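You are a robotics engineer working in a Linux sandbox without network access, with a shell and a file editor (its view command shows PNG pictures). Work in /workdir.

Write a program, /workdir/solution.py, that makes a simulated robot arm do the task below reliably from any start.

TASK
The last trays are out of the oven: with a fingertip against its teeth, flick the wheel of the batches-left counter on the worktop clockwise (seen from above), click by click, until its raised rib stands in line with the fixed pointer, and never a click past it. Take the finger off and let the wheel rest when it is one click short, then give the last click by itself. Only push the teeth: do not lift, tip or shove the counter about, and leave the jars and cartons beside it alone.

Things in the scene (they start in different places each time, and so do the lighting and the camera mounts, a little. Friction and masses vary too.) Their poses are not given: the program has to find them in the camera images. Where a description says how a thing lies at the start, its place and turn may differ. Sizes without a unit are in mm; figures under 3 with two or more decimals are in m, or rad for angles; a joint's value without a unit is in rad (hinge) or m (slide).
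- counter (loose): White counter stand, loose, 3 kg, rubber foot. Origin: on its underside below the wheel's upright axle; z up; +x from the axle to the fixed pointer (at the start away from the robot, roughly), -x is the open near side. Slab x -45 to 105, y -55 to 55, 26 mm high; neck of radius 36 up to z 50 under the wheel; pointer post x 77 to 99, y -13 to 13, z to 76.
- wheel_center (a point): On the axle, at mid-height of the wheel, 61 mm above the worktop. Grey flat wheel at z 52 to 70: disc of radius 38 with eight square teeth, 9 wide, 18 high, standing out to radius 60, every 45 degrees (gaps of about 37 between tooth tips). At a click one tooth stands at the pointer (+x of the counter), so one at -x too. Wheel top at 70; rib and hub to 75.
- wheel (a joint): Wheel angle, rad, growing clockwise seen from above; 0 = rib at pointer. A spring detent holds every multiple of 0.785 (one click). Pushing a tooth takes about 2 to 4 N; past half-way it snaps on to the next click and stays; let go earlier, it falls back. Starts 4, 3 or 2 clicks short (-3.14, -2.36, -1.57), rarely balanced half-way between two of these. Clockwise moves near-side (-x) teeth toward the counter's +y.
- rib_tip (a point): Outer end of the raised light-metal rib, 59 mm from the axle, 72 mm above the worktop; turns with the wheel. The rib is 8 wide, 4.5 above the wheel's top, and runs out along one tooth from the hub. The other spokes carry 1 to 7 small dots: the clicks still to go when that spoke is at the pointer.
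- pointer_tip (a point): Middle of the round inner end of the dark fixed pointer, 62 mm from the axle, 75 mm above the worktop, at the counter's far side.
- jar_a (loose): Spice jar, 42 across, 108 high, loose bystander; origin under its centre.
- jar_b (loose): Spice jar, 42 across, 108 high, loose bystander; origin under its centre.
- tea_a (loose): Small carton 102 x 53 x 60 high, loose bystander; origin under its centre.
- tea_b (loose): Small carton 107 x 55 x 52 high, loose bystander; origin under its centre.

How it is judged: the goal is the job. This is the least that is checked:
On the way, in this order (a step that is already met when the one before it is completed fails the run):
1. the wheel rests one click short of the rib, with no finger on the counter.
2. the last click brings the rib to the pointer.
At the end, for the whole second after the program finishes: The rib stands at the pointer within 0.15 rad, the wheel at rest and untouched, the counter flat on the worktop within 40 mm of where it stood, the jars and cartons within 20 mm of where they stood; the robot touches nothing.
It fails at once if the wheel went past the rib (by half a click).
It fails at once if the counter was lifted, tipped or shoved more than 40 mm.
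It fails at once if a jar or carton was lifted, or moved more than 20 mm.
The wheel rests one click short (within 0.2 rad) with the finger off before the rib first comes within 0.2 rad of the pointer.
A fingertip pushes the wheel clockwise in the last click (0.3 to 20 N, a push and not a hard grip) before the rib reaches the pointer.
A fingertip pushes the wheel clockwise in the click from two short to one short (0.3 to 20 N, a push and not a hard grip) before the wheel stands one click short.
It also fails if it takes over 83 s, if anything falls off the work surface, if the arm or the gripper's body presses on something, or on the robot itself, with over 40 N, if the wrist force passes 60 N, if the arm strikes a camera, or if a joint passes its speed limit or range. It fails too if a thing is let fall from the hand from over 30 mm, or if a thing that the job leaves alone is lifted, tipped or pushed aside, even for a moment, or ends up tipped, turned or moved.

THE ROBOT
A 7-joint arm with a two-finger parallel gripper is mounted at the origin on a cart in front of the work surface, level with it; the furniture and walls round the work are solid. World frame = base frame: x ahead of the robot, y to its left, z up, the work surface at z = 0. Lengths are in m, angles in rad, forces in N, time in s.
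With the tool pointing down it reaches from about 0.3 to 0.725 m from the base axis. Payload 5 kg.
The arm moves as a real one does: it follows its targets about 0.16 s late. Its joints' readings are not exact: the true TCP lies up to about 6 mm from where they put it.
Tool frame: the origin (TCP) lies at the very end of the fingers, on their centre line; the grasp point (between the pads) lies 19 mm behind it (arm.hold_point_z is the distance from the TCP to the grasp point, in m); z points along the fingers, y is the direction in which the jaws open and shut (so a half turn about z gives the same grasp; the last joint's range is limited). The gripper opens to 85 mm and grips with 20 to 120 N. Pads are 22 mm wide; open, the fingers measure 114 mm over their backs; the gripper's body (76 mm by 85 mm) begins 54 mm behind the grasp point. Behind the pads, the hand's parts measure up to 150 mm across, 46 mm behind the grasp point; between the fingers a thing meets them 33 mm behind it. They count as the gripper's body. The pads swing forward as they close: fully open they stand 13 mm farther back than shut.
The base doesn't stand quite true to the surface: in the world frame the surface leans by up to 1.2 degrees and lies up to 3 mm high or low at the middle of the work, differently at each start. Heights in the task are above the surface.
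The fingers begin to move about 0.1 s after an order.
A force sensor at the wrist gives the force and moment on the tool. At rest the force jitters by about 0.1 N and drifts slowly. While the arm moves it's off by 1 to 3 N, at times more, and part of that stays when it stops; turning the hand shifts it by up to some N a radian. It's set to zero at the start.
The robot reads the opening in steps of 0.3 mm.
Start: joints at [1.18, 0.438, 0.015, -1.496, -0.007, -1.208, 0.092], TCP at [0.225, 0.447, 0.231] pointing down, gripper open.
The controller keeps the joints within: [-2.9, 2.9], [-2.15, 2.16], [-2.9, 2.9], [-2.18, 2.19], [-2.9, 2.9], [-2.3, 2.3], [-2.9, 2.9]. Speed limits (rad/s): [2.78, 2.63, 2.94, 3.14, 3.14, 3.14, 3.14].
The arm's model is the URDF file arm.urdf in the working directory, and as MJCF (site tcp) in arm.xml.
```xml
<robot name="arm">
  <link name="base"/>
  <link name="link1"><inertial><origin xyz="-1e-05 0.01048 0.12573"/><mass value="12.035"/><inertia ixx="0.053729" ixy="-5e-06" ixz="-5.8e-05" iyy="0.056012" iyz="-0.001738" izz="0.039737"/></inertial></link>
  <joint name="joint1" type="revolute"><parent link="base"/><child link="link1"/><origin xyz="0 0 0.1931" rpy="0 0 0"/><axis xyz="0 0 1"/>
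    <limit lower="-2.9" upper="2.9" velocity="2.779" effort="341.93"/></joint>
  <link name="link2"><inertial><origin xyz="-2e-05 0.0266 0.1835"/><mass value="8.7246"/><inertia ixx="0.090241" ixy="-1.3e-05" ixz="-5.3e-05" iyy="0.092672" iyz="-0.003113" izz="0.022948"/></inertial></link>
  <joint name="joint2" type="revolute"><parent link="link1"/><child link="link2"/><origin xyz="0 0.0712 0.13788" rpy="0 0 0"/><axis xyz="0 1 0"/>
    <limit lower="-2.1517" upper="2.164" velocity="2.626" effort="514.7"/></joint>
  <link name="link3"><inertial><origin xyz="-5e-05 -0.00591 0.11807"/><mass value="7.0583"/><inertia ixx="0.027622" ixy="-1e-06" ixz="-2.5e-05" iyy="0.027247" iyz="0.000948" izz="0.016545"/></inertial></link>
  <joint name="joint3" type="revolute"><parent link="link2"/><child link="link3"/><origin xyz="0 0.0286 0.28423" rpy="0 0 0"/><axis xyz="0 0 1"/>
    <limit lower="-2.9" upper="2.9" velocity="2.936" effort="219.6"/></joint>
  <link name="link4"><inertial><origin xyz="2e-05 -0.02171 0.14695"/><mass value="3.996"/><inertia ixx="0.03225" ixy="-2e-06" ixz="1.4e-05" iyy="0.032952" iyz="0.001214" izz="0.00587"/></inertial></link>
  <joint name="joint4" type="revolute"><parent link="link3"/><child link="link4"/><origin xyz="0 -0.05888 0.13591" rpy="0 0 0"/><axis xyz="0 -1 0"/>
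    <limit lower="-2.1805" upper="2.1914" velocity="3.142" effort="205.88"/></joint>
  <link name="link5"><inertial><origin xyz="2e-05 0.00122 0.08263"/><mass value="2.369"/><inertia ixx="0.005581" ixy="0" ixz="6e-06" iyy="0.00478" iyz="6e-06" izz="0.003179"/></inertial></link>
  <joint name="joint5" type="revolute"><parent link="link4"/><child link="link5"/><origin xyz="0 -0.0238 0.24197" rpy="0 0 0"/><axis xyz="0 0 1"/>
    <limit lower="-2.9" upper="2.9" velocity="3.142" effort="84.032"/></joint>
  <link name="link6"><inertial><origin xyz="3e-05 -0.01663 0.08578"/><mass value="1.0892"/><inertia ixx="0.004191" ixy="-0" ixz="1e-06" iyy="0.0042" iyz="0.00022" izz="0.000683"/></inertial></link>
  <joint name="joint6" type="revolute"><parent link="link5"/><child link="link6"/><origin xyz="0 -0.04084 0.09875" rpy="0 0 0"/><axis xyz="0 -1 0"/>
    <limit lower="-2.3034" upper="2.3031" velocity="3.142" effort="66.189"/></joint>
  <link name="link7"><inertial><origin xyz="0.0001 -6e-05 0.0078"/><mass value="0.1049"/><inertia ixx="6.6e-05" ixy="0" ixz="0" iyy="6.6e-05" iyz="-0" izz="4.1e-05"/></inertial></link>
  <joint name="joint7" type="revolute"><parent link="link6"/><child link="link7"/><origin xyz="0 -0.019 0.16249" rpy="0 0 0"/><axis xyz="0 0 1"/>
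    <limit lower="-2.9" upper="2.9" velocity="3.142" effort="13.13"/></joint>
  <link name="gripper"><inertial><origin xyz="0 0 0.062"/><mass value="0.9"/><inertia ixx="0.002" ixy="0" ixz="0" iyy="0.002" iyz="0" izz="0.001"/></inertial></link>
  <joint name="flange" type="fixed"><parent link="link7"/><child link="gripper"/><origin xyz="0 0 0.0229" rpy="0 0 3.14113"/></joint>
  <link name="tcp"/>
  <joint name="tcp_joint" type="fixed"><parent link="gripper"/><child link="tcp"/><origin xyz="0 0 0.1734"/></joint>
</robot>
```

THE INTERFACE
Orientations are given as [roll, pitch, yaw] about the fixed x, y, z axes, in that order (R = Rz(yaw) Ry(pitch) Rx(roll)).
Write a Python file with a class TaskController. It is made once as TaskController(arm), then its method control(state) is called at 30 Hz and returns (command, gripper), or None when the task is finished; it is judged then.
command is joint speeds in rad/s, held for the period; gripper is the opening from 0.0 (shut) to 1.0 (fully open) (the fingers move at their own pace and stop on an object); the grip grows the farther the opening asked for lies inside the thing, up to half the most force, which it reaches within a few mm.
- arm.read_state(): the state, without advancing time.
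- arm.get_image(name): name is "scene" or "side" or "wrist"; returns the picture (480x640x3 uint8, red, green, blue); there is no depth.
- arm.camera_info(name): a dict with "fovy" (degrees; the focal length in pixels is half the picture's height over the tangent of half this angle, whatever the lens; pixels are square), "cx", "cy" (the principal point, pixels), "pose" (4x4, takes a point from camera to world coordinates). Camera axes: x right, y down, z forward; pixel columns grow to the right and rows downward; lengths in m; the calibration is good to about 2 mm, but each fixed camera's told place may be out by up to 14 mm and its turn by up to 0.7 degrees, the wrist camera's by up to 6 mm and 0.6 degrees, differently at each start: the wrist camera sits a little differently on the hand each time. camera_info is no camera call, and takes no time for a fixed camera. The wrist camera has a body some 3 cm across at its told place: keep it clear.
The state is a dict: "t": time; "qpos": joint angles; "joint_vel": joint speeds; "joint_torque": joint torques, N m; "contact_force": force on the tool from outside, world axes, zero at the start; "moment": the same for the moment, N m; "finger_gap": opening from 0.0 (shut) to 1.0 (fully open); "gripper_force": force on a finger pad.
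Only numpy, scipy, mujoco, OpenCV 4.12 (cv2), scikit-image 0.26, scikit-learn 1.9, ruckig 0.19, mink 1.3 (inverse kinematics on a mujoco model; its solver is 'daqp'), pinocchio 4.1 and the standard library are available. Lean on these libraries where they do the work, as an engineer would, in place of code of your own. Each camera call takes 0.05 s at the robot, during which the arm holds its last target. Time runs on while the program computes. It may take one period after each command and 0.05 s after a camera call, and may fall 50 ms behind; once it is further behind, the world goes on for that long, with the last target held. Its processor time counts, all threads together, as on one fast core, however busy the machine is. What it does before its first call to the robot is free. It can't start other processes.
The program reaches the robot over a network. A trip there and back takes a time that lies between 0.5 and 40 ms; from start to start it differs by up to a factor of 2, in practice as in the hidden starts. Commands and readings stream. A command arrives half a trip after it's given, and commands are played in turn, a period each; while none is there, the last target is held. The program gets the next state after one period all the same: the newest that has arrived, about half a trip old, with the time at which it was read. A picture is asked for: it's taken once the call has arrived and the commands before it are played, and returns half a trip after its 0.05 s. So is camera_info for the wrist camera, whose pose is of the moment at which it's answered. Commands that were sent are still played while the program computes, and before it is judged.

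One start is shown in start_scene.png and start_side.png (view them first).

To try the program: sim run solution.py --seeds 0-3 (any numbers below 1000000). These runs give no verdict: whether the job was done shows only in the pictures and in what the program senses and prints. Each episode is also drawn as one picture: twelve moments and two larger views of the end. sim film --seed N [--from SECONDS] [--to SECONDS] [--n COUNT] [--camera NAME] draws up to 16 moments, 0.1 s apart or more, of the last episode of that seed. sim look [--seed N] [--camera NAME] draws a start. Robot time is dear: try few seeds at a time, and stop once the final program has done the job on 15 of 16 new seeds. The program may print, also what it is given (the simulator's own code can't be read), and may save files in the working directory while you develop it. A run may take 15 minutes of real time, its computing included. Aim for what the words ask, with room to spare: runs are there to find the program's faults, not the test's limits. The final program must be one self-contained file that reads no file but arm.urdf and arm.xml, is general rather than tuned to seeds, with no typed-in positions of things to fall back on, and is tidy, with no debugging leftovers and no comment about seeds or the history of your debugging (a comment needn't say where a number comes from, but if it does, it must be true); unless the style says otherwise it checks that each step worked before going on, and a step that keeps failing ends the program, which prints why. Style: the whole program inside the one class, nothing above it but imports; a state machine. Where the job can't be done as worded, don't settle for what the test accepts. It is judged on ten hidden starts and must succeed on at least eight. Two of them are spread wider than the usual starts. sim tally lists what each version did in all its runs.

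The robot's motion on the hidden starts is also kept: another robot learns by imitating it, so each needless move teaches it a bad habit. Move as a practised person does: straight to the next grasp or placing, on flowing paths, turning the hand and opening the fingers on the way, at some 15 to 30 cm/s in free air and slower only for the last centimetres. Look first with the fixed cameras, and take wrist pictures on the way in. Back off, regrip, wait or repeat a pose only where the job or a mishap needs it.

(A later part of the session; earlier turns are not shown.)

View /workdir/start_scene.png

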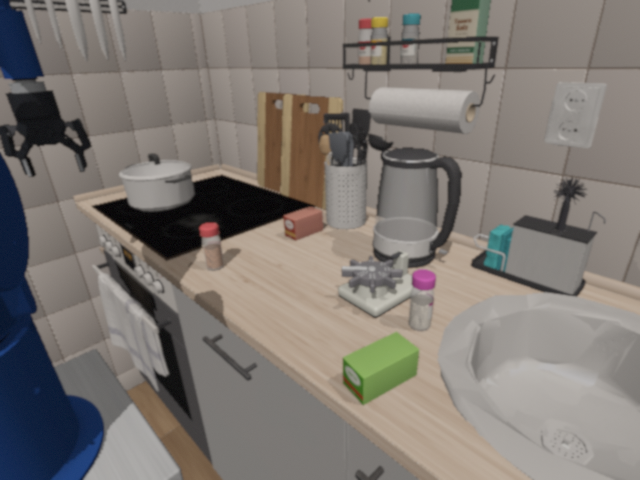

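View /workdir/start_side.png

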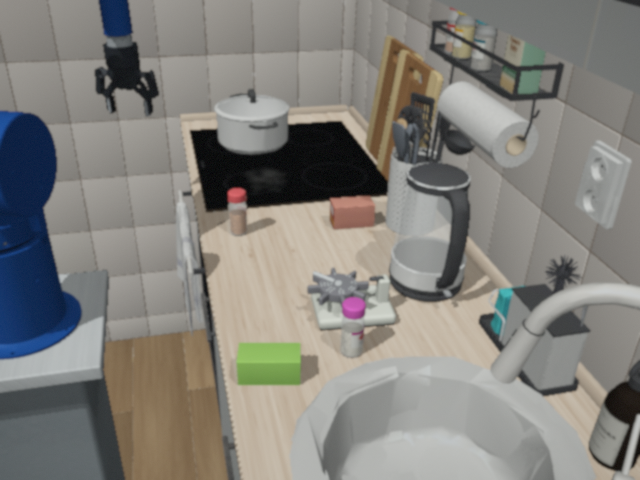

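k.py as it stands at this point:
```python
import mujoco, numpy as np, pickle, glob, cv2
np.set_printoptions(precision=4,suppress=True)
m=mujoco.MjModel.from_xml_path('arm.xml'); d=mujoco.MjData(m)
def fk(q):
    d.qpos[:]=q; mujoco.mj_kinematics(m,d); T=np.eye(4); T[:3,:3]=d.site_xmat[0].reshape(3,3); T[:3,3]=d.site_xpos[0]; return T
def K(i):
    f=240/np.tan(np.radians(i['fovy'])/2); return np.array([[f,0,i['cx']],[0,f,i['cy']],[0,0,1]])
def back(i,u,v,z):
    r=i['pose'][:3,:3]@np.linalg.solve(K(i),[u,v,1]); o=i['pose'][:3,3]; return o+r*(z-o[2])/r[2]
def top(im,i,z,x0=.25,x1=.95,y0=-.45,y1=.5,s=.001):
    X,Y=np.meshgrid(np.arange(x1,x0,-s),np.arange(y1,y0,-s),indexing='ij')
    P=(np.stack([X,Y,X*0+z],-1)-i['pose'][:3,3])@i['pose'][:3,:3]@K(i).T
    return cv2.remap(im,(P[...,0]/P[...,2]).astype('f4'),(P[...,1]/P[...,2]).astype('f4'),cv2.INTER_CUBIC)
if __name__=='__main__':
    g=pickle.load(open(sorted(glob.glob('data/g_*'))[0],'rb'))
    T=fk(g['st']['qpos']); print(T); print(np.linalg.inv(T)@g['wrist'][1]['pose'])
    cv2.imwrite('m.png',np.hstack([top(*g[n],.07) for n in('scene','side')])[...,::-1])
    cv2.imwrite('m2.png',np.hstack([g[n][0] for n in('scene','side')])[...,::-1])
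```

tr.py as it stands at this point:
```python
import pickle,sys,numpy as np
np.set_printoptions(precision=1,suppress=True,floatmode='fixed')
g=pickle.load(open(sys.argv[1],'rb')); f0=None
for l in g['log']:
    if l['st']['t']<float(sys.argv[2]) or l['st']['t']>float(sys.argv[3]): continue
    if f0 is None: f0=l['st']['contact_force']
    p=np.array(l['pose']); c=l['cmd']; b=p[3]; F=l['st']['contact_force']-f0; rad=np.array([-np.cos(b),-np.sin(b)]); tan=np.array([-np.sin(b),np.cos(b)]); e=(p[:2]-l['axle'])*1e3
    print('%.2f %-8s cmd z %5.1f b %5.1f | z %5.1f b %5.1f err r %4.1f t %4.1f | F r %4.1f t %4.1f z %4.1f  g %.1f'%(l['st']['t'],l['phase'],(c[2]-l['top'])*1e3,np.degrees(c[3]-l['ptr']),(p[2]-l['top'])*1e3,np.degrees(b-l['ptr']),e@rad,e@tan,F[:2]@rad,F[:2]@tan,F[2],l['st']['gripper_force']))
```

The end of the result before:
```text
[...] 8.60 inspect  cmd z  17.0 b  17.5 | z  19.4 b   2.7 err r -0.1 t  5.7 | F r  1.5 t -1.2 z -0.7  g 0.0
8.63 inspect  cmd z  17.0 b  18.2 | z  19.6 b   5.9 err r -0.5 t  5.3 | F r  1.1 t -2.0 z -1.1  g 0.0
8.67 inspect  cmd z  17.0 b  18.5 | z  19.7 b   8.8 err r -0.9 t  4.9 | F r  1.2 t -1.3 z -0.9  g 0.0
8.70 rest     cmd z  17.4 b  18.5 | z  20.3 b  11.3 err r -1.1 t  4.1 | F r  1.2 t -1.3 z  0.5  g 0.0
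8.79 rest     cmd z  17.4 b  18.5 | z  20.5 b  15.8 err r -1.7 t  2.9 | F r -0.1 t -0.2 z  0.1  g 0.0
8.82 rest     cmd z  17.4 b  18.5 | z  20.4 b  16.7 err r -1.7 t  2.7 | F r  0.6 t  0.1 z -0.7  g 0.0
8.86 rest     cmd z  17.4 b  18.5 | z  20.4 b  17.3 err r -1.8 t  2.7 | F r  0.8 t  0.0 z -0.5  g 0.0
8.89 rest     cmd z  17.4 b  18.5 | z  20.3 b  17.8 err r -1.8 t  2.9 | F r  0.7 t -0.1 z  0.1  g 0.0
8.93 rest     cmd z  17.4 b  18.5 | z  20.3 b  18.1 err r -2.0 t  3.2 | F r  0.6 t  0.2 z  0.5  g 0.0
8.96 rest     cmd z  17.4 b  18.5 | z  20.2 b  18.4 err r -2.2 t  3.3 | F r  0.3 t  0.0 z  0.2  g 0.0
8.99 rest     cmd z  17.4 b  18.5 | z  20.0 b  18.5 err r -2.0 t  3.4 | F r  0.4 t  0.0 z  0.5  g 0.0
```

```bash
cd /workdir; python - <<'E'
from k import *
g=pickle.load(open('data/r_0000.pkl','rb'))
for lo,hi in((3.7,4.05),(5.45,5.75),(7.15,7.7),(9.9,10.7)):
  L=[l for l in g['log'] if lo<l['st']['t']<hi]; f0,m0=L[0]['st']['contact_force'],L[0]['st']['moment']
  for l in L:
    T=fk(l['st']['qpos']); F=l['st']['contact_force']-f0; M=l['st']['moment']-m0
    print('%.2f'%l['st']['t'],'Ftool',(F@T[:3,:3]).round(1),'Mtool',(M@T[:3,:3]).round(3),'tau %.3f'%(M[2]+np.cross(T[:3,3]-np.r_[l['axle'],0],F)[2]),'g %.1f gap %.3f'%(l['st']['gripper_force'],l['st']['finger_gap']))
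  print()
g=pickle.load(open('data/r_0001.pkl','rb'))
cv2.imwrite('m.png',np.hstack([g['pics'][i]['im'] for i in (2,3,6)])[...,::-1])
E
python tr.py data/r_0001.pkl 3.2 4.2; sim film --seed 0 --from 3.6 --to 4.3 --n 8 --camera wrist
```

View /workdir/m.png

```text
3.71 Ftool [0. 0. 0.] Mtool [0. 0. 0.] tau 0.000 g 0.0 gap 0.009
3.74 Ftool [-0.3  0.4  0.2] Mtool [-0.027  0.013 -0.014] tau -0.005 g 0.0 gap 0.009
3.77 Ftool [ 1.4 -0.1 -0.5] Mtool [0.044 0.339 0.017] tau 0.068 g 1.0 gap 0.009
3.81 Ftool [11.9 -4.6 -0.7] Mtool [0.873 2.31  0.139] tau 0.597 g 5.7 gap 0.009
3.84 Ftool [14.1 -6.1 -5.3] Mtool [1.246 2.732 0.174] tau 0.710 g 6.7 gap 0.009
3.88 Ftool [15.1 -3.2 -9.1] Mtool [0.755 2.959 0.141] tau 0.791 g 7.7 gap 0.009
3.91 Ftool [ 18.6   1.  -11.9] Mtool [0.016 3.524 0.141] tau 0.971 g 9.7 gap 0.009
3.94 Ftool [ 19.4   5.9 -14.4] Mtool [-0.701  3.673  0.093] tau 1.032 g 10.5 gap 0.009
3.98 Ftool [-1.   2.4  0.3] Mtool [-0.147 -0.004  0.006] tau -0.080 g 0.2 gap 0.009
4.01 Ftool [1.3 2.1 0.4] Mtool [-0.243  0.335 -0.018] tau 0.082 g 0.8 gap 0.009
4.04 Ftool [-1.   0.7 -0. ] Mtool [-0.041  0.013 -0.003] tau -0.062 g 0.3 gap 0.009

5.47 Ftool [0. 0. 0.] Mtool [0. 0. 0.] tau 0.000 g 0.0 gap 0.009
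5.50 Ftool [0.5 0.5 0.1] Mtool [-0.01   0.001 -0.007] tau 0.037 g 0.0 gap 0.009
5.53 Ftool [ 7. -3. -0.] Mtool [0.475 1.238 0.091] tau 0.339 g 2.9 gap 0.009
5.57 Ftool [14.8 -4.  -1.9] Mtool [0.856 2.643 0.152] tau 0.759 g 6.3 gap 0.009
5.60 Ftool [14.  -5.1 -5.1] Mtool [1.134 2.557 0.169] tau 0.711 g 6.2 gap 0.009
5.63 Ftool [16.2 -3.1 -8.1] Mtool [0.921 2.975 0.178] tau 0.837 g 7.5 gap 0.009
5.67 Ftool [-0.5  0.4 -0.6] Mtool [-0.035  0.129  0.017] tau -0.052 g 0.6 gap 0.009
5.70 Ftool [ 0.8  1.1 -0.6] Mtool [-0.053  0.149 -0.001] tau 0.047 g 0.6 gap 0.009
5.73 Ftool [ 0.9  0.4 -0.8] Mtool [-0.083  0.106  0.003] tau 0.049 g 0.4 gap 0.009

7.17 Ftool [0. 0. 0.] Mtool [0. 0. 0.] tau 0.000 g 0.0 gap 0.009
7.20 Ftool [0.9 0.6 1.1] Mtool [-0.018 -0.005  0.015] tau 0.036 g 0.0 gap 0.009
7.23 Ftool [0.4 0.4 1.5] Mtool [0.019 0.132 0.007] tau 0.016 g 0.4 gap 0.009
7.27 Ftool [ 9.1 -2.1 -0.8] Mtool [0.617 1.574 0.097] tau 0.470 g 3.8 gap 0.009
7.30 Ftool [2.7 1.9 1.5] Mtool [-0.082  0.366  0.025] tau 0.134 g 1.1 gap 0.009
7.33 Ftool [ 5.1  0.3 -0. ] Mtool [0.023 0.578 0.012] tau 0.303 g 1.3 gap 0.009
7.37 Ftool [2.2 2.2 0.4] Mtool [-0.293  0.267 -0.025] tau 0.155 g 0.9 gap 0.009
7.40 Ftool [2.4 3.5 0.1] Mtool [-0.405  0.285 -0.017] tau 0.152 g 1.0 gap 0.009
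7.43 Ftool [2.5 4.2 1.2] Mtool [-0.5    0.373 -0.021] tau 0.162 g 1.2 gap 0.009
7.47 Ftool [1.4 3.1 1.1] Mtool [-0.234  0.147 -0.033] tau 0.112 g 0.5 gap 0.009
7.50 Ftool [1.8 2.4 1. ] Mtool [-0.196  0.133 -0.006] tau 0.109 g 0.5 gap 0.009
7.53 Ftool [1.6 2.4 1.4] Mtool [-0.192  0.165 -0.033] tau 0.122 g 0.5 gap 0.009
7.57 Ftool [2.1 2.8 1.8] Mtool [-0.244  0.189 -0.015] tau 0.134 g 0.6 gap 0.009
7.60 Ftool [2.5 3.1 1.7] Mtool [-0.224  0.172 -0.008] tau 0.151 g 0.5 gap 0.009
7.63 Ftool [2.7 3.2 1.7] Mtool [-0.155  0.071 -0.02 ] tau 0.173 g 0.0 gap 0.009
7.67 Ftool [2.9 3.5 2. ] Mtool [-0.141  0.081 -0.032] tau 0.196 g 0.1 gap 0.009

9.92 Ftool [0. 0. 0.] Mtool [0. 0. 0.] tau 0.000 g 0.0 gap 0.009
9.95 Ftool [ 0.2  0.1 -0.2] Mtool [-0.006 -0.011  0.025] tau -0.015 g 0.0 gap 0.009
9.98 Ftool [0.  0.7 0.1] Mtool [-0.019  0.005 -0.   ] tau 0.002 g 0.0 gap 0.009
10.02 Ftool [-0.   0.6  0.2] Mtool [-0.023 -0.006  0.011] tau -0.013 g 0.0 gap 0.009
10.05 Ftool [ 0.1  0.1 -0.3] Mtool [-0.002  0.009  0.009] tau -0.005 g 0.0 gap 0.009
10.08 Ftool [ 0.2 -0.2 -0.7] Mtool [0.004 0.001 0.009] tau 0.006 g 0.0 gap 0.009
10.12 Ftool [ 0.9 -0.7 -0.1] Mtool [-0.004  0.035  0.01 ] tau 0.043 g 0.0 gap 0.009
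10.15 Ftool [-0.   0.3 -0. ] Mtool [-0.022  0.015  0.015] tau -0.017 g 0.0 gap 0.009
10.18 Ftool [ 0.2  0.8 -0.8] Mtool [-0.009  0.017  0.009] tau -0.001 g 0.0 gap 0.009
10.22 Ftool [ 3.2  0.6 -1.4] Mtool [0.178 0.48  0.028] tau 0.166 g 1.0 gap 0.009
10.25 Ftool [ 3.   2.  -1.7] Mtool [0.076 0.404 0.046] tau 0.131 g 1.0 gap 0.009
10.28 Ftool [ 3.8  1.6 -1.7] Mtool [0.011 0.385 0.024] tau 0.204 g 1.0 gap 0.009
10.32 Ftool [ 3.7  2.6 -1.9] Mtool [-0.266  0.346  0.01 ] tau 0.203 g 0.9 gap 0.009
10.35 Ftool [ 5.   4.9 -0.4] Mtool [-0.52   0.409  0.01 ] tau 0.273 g 0.9 gap 0.009
10.38 Ftool [ 2.9  3.5 -0.3] Mtool [-0.419  0.315  0.005] tau 0.156 g 1.0 gap 0.009
10.42 Ftool [ 2.6  4.2 -1.4] Mtool [-0.548  0.395 -0.019] tau 0.163 g 1.5 gap 0.009
10.45 Ftool [ 2.1  4.2 -0. ] Mtool [-0.334  0.197  0.003] tau 0.109 g 0.7 gap 0.009
10.48 Ftool [ 2.1  2.2 -1. ] Mtool [-0.283  0.159  0.005] tau 0.115 g 0.5 gap 0.009
10.52 Ftool [ 2.6  2.4 -0.8] Mtool [-0.218  0.137 -0.003] tau 0.147 g 0.4 gap 0.009
10.55 Ftool [ 1.8  1.8 -1.3] Mtool [-0.121  0.055 -0.005] tau 0.107 g 0.1 gap 0.009
10.58 Ftool [ 2.6  2.8 -1.3] Mtool [-0.17   0.093  0.008] tau 0.134 g 0.2 gap 0.009
10.62 Ftool [ 2.9  2.2 -0.6] Mtool [-0.161  0.091  0.017] tau 0.146 g 0.1 gap 0.009
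10.65 Ftool [ 2.6  2.  -1.4] Mtool [-0.13   0.069  0.012] tau 0.136 g 0.0 gap 0.009
10.68 Ftool [ 2.1  2.3 -1.8] Mtool [-0.118  0.048  0.001] tau 0.119 g 0.0 gap 0.009

3.20 dip      cmd z -10.7 b  -0.9 | z   6.3 b  -0.8 err r -1.6 t  2.0 | F r  0.0 t  0.0 z  0.0  g 0.0
3.23 dip      cmd z -13.0 b  -0.9 | z   3.0 b  -0.8 err r -1.1 t  1.6 | F r  0.3 t  0.2 z -0.2  g 0.0
3.27 push     cmd z -14.6 b  -0.9 | z  -0.2 b  -0.8 err r -0.7 t  1.3 | F r  0.7 t  0.2 z  0.0  g 0.0
3.30 push     cmd z -15.6 b  -1.1 | z  -3.3 b  -0.8 err r -0.3 t  1.0 | F r  1.0 t  0.1 z  0.3  g 0.0
3.33 push     cmd z -15.9 b  -1.6 | z  -6.3 b  -0.8 err r -0.1 t  0.8 | F r  1.3 t  0.0 z -0.1  g 0.0
3.37 push     cmd z -16.0 b  -2.5 | z  -9.0 b  -0.9 err r  0.0 t  0.7 | F r  1.3 t -0.1 z  0.0  g 0.0
3.40 push     cmd z -16.0 b  -3.8 | z -11.4 b  -0.9 err r  0.2 t  0.5 | F r  0.6 t -0.4 z  0.6  g 0.0
3.43 push     cmd z -16.0 b  -5.6 | z -13.3 b  -1.1 err r  0.4 t  0.2 | F r  0.6 t  0.2 z  0.6  g 0.0
3.47 push     cmd z -16.0 b  -7.7 | z -14.7 b  -1.5 err r  0.5 t -0.4 | F r  0.8 t  0.1 z  0.5  g 0.0
3.50 push     cmd z -16.0 b  -9.9 | z -15.6 b  -2.1 err r  0.5 t -1.4 | F r  1.0 t  0.2 z -0.0  g 0.0
3.53 push     cmd z -16.0 b -12.2 | z -16.1 b  -3.1 err r  0.4 t -2.6 | F r  1.6 t  0.3 z  0.2  g 0.0
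3.57 push     cmd z -16.0 b -14.5 | z -16.3 b  -4.4 err r  0.2 t -4.0 | F r  1.0 t -0.3 z -0.4  g 0.0
3.60 push     cmd z -16.0 b -16.7 | z -16.4 b  -6.0 err r  0.2 t -5.2 | F r  0.5 t -0.3 z -0.3  g 0.0
3.63 push     cmd z -16.0 b -18.6 | z -16.6 b  -7.8 err r  0.3 t -6.1 | F r  0.1 t -0.1 z -0.3  g 0.0
3.67 push     cmd z -16.0 b -20.2 | z -16.8 b  -9.7 err r  0.5 t -6.7 | F r  1.0 t  0.2 z  0.0  g 0.0
3.70 push     cmd z -16.0 b -21.4 | z -17.1 b -11.7 err r  0.9 t -7.1 | F r  0.6 t -0.2 z -0.3  g 0.0
3.73 lift     cmd z -15.9 b -22.1 | z -17.5 b -13.7 err r  1.2 t -7.1 | F r  0.5 t  0.8 z  0.1  g 0.0
3.77 lift     cmd z -15.6 b -22.4 | z -17.6 b -15.6 err r  1.0 t -6.9 | F r  0.7 t  0.4 z  0.1  g 0.6
3.80 lift     cmd z -14.5 b -22.5 | z -17.6 b -17.3 err r  0.7 t -6.4 | F r  0.6 t  0.4 z  0.7  g 0.2
3.83 lift     cmd z -12.7 b -22.5 | z -17.6 b -18.8 err r  0.2 t -5.8 | F r  1.1 t  0.9 z  0.1  g 0.1
3.87 lift     cmd z -10.1 b -22.5 | z -17.5 b -19.9 err r -0.4 t -5.1 | F r  0.8 t  1.1 z -0.1  g 0.0
3.90 lift     cmd z  -6.8 b -22.5 | z -17.3 b -20.8 err r -0.8 t -4.5 | F r  1.0 t  1.2 z  0.3  g 0.0
3.93 lift     cmd z  -2.9 b -22.5 | z -16.9 b -21.5 err r -1.3 t -4.1 | F r  0.4 t  1.6 z -0.5  g 0.0
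3.97 lift     cmd z   1.0 b -22.5 | z -16.7 b -21.9 err r -1.0 t -4.2 | F r  0.1 t  1.5 z -0.3  g 0.0
4.00 lift     cmd z   5.0 b -22.5 | z -16.5 b -22.3 err r  0.1 t -4.9 | F r  0.5 t  1.3 z  0.1  g 0.0
4.03 lift     cmd z   8.7 b -22.5 | z -16.0 b -22.5 err r  1.1 t -5.5 | F r  0.8 t  1.3 z -0.5  g 0.0
4.07 lift     cmd z  11.9 b -22.5 | z -14.5 b -22.6 err r  1.8 t -5.9 | F r  0.6 t  1.6 z -0.4  g 0.0
4.10 inspect  cmd z  14.3 b -22.5 | z -12.0 b -22.7 err r  2.0 t -5.8 | F r  0.8 t  1.0 z -0.7  g 0.0
4.13 inspect  cmd z  15.9 b -22.2 | z  -8.5 b -22.7 err r  1.9 t -5.4 | F r  0.3 t  1.3 z -0.1  g 0.0
4.17 inspect  cmd z  16.7 b -21.5 | z  -4.0 b -22.7 err r  1.3 t -4.8 | F r  0.7 t  1.1 z  0.0  g 0.0
4.20 inspect  cmd z  17.0 b -20.3 | z   0.9 b -22.7 err r  0.5 t -3.9 | F r  0.4 t  0.6 z  0.5  g 0.0
picture: /workdir/pics/part_0_0.png
```

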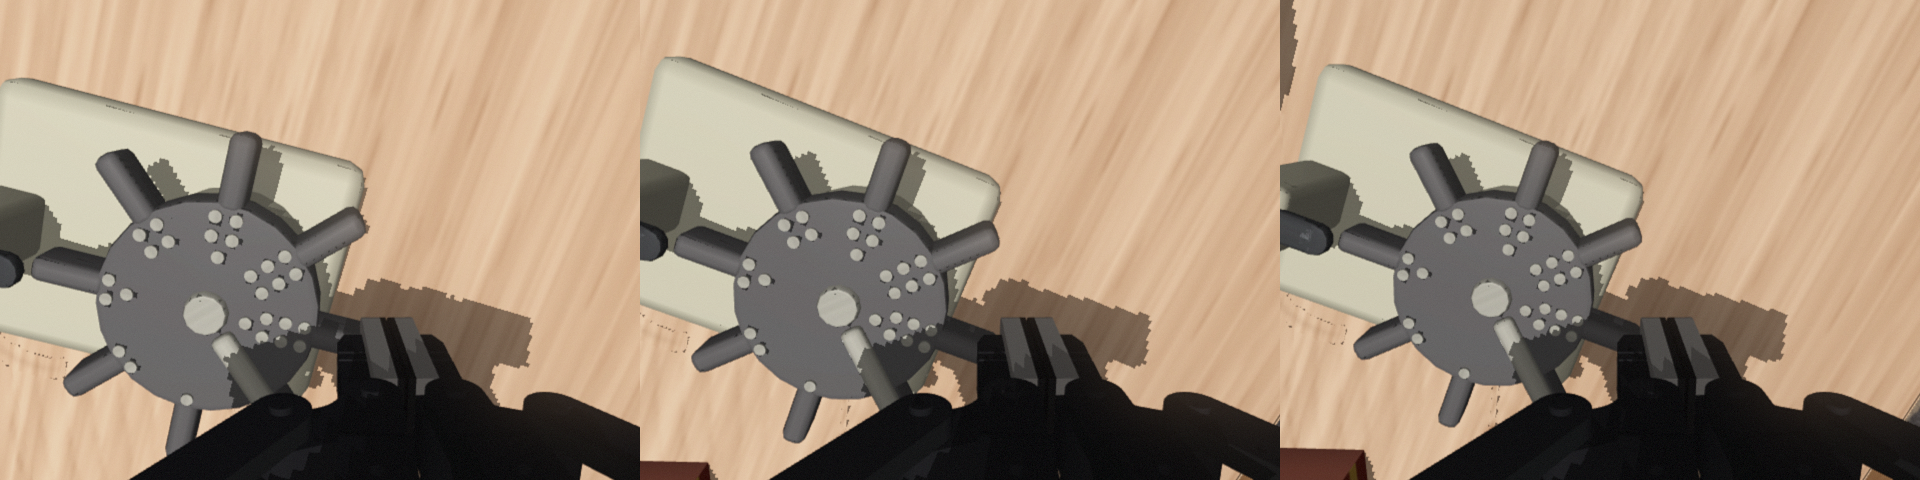

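View /workdir/pics/part_0_0.png

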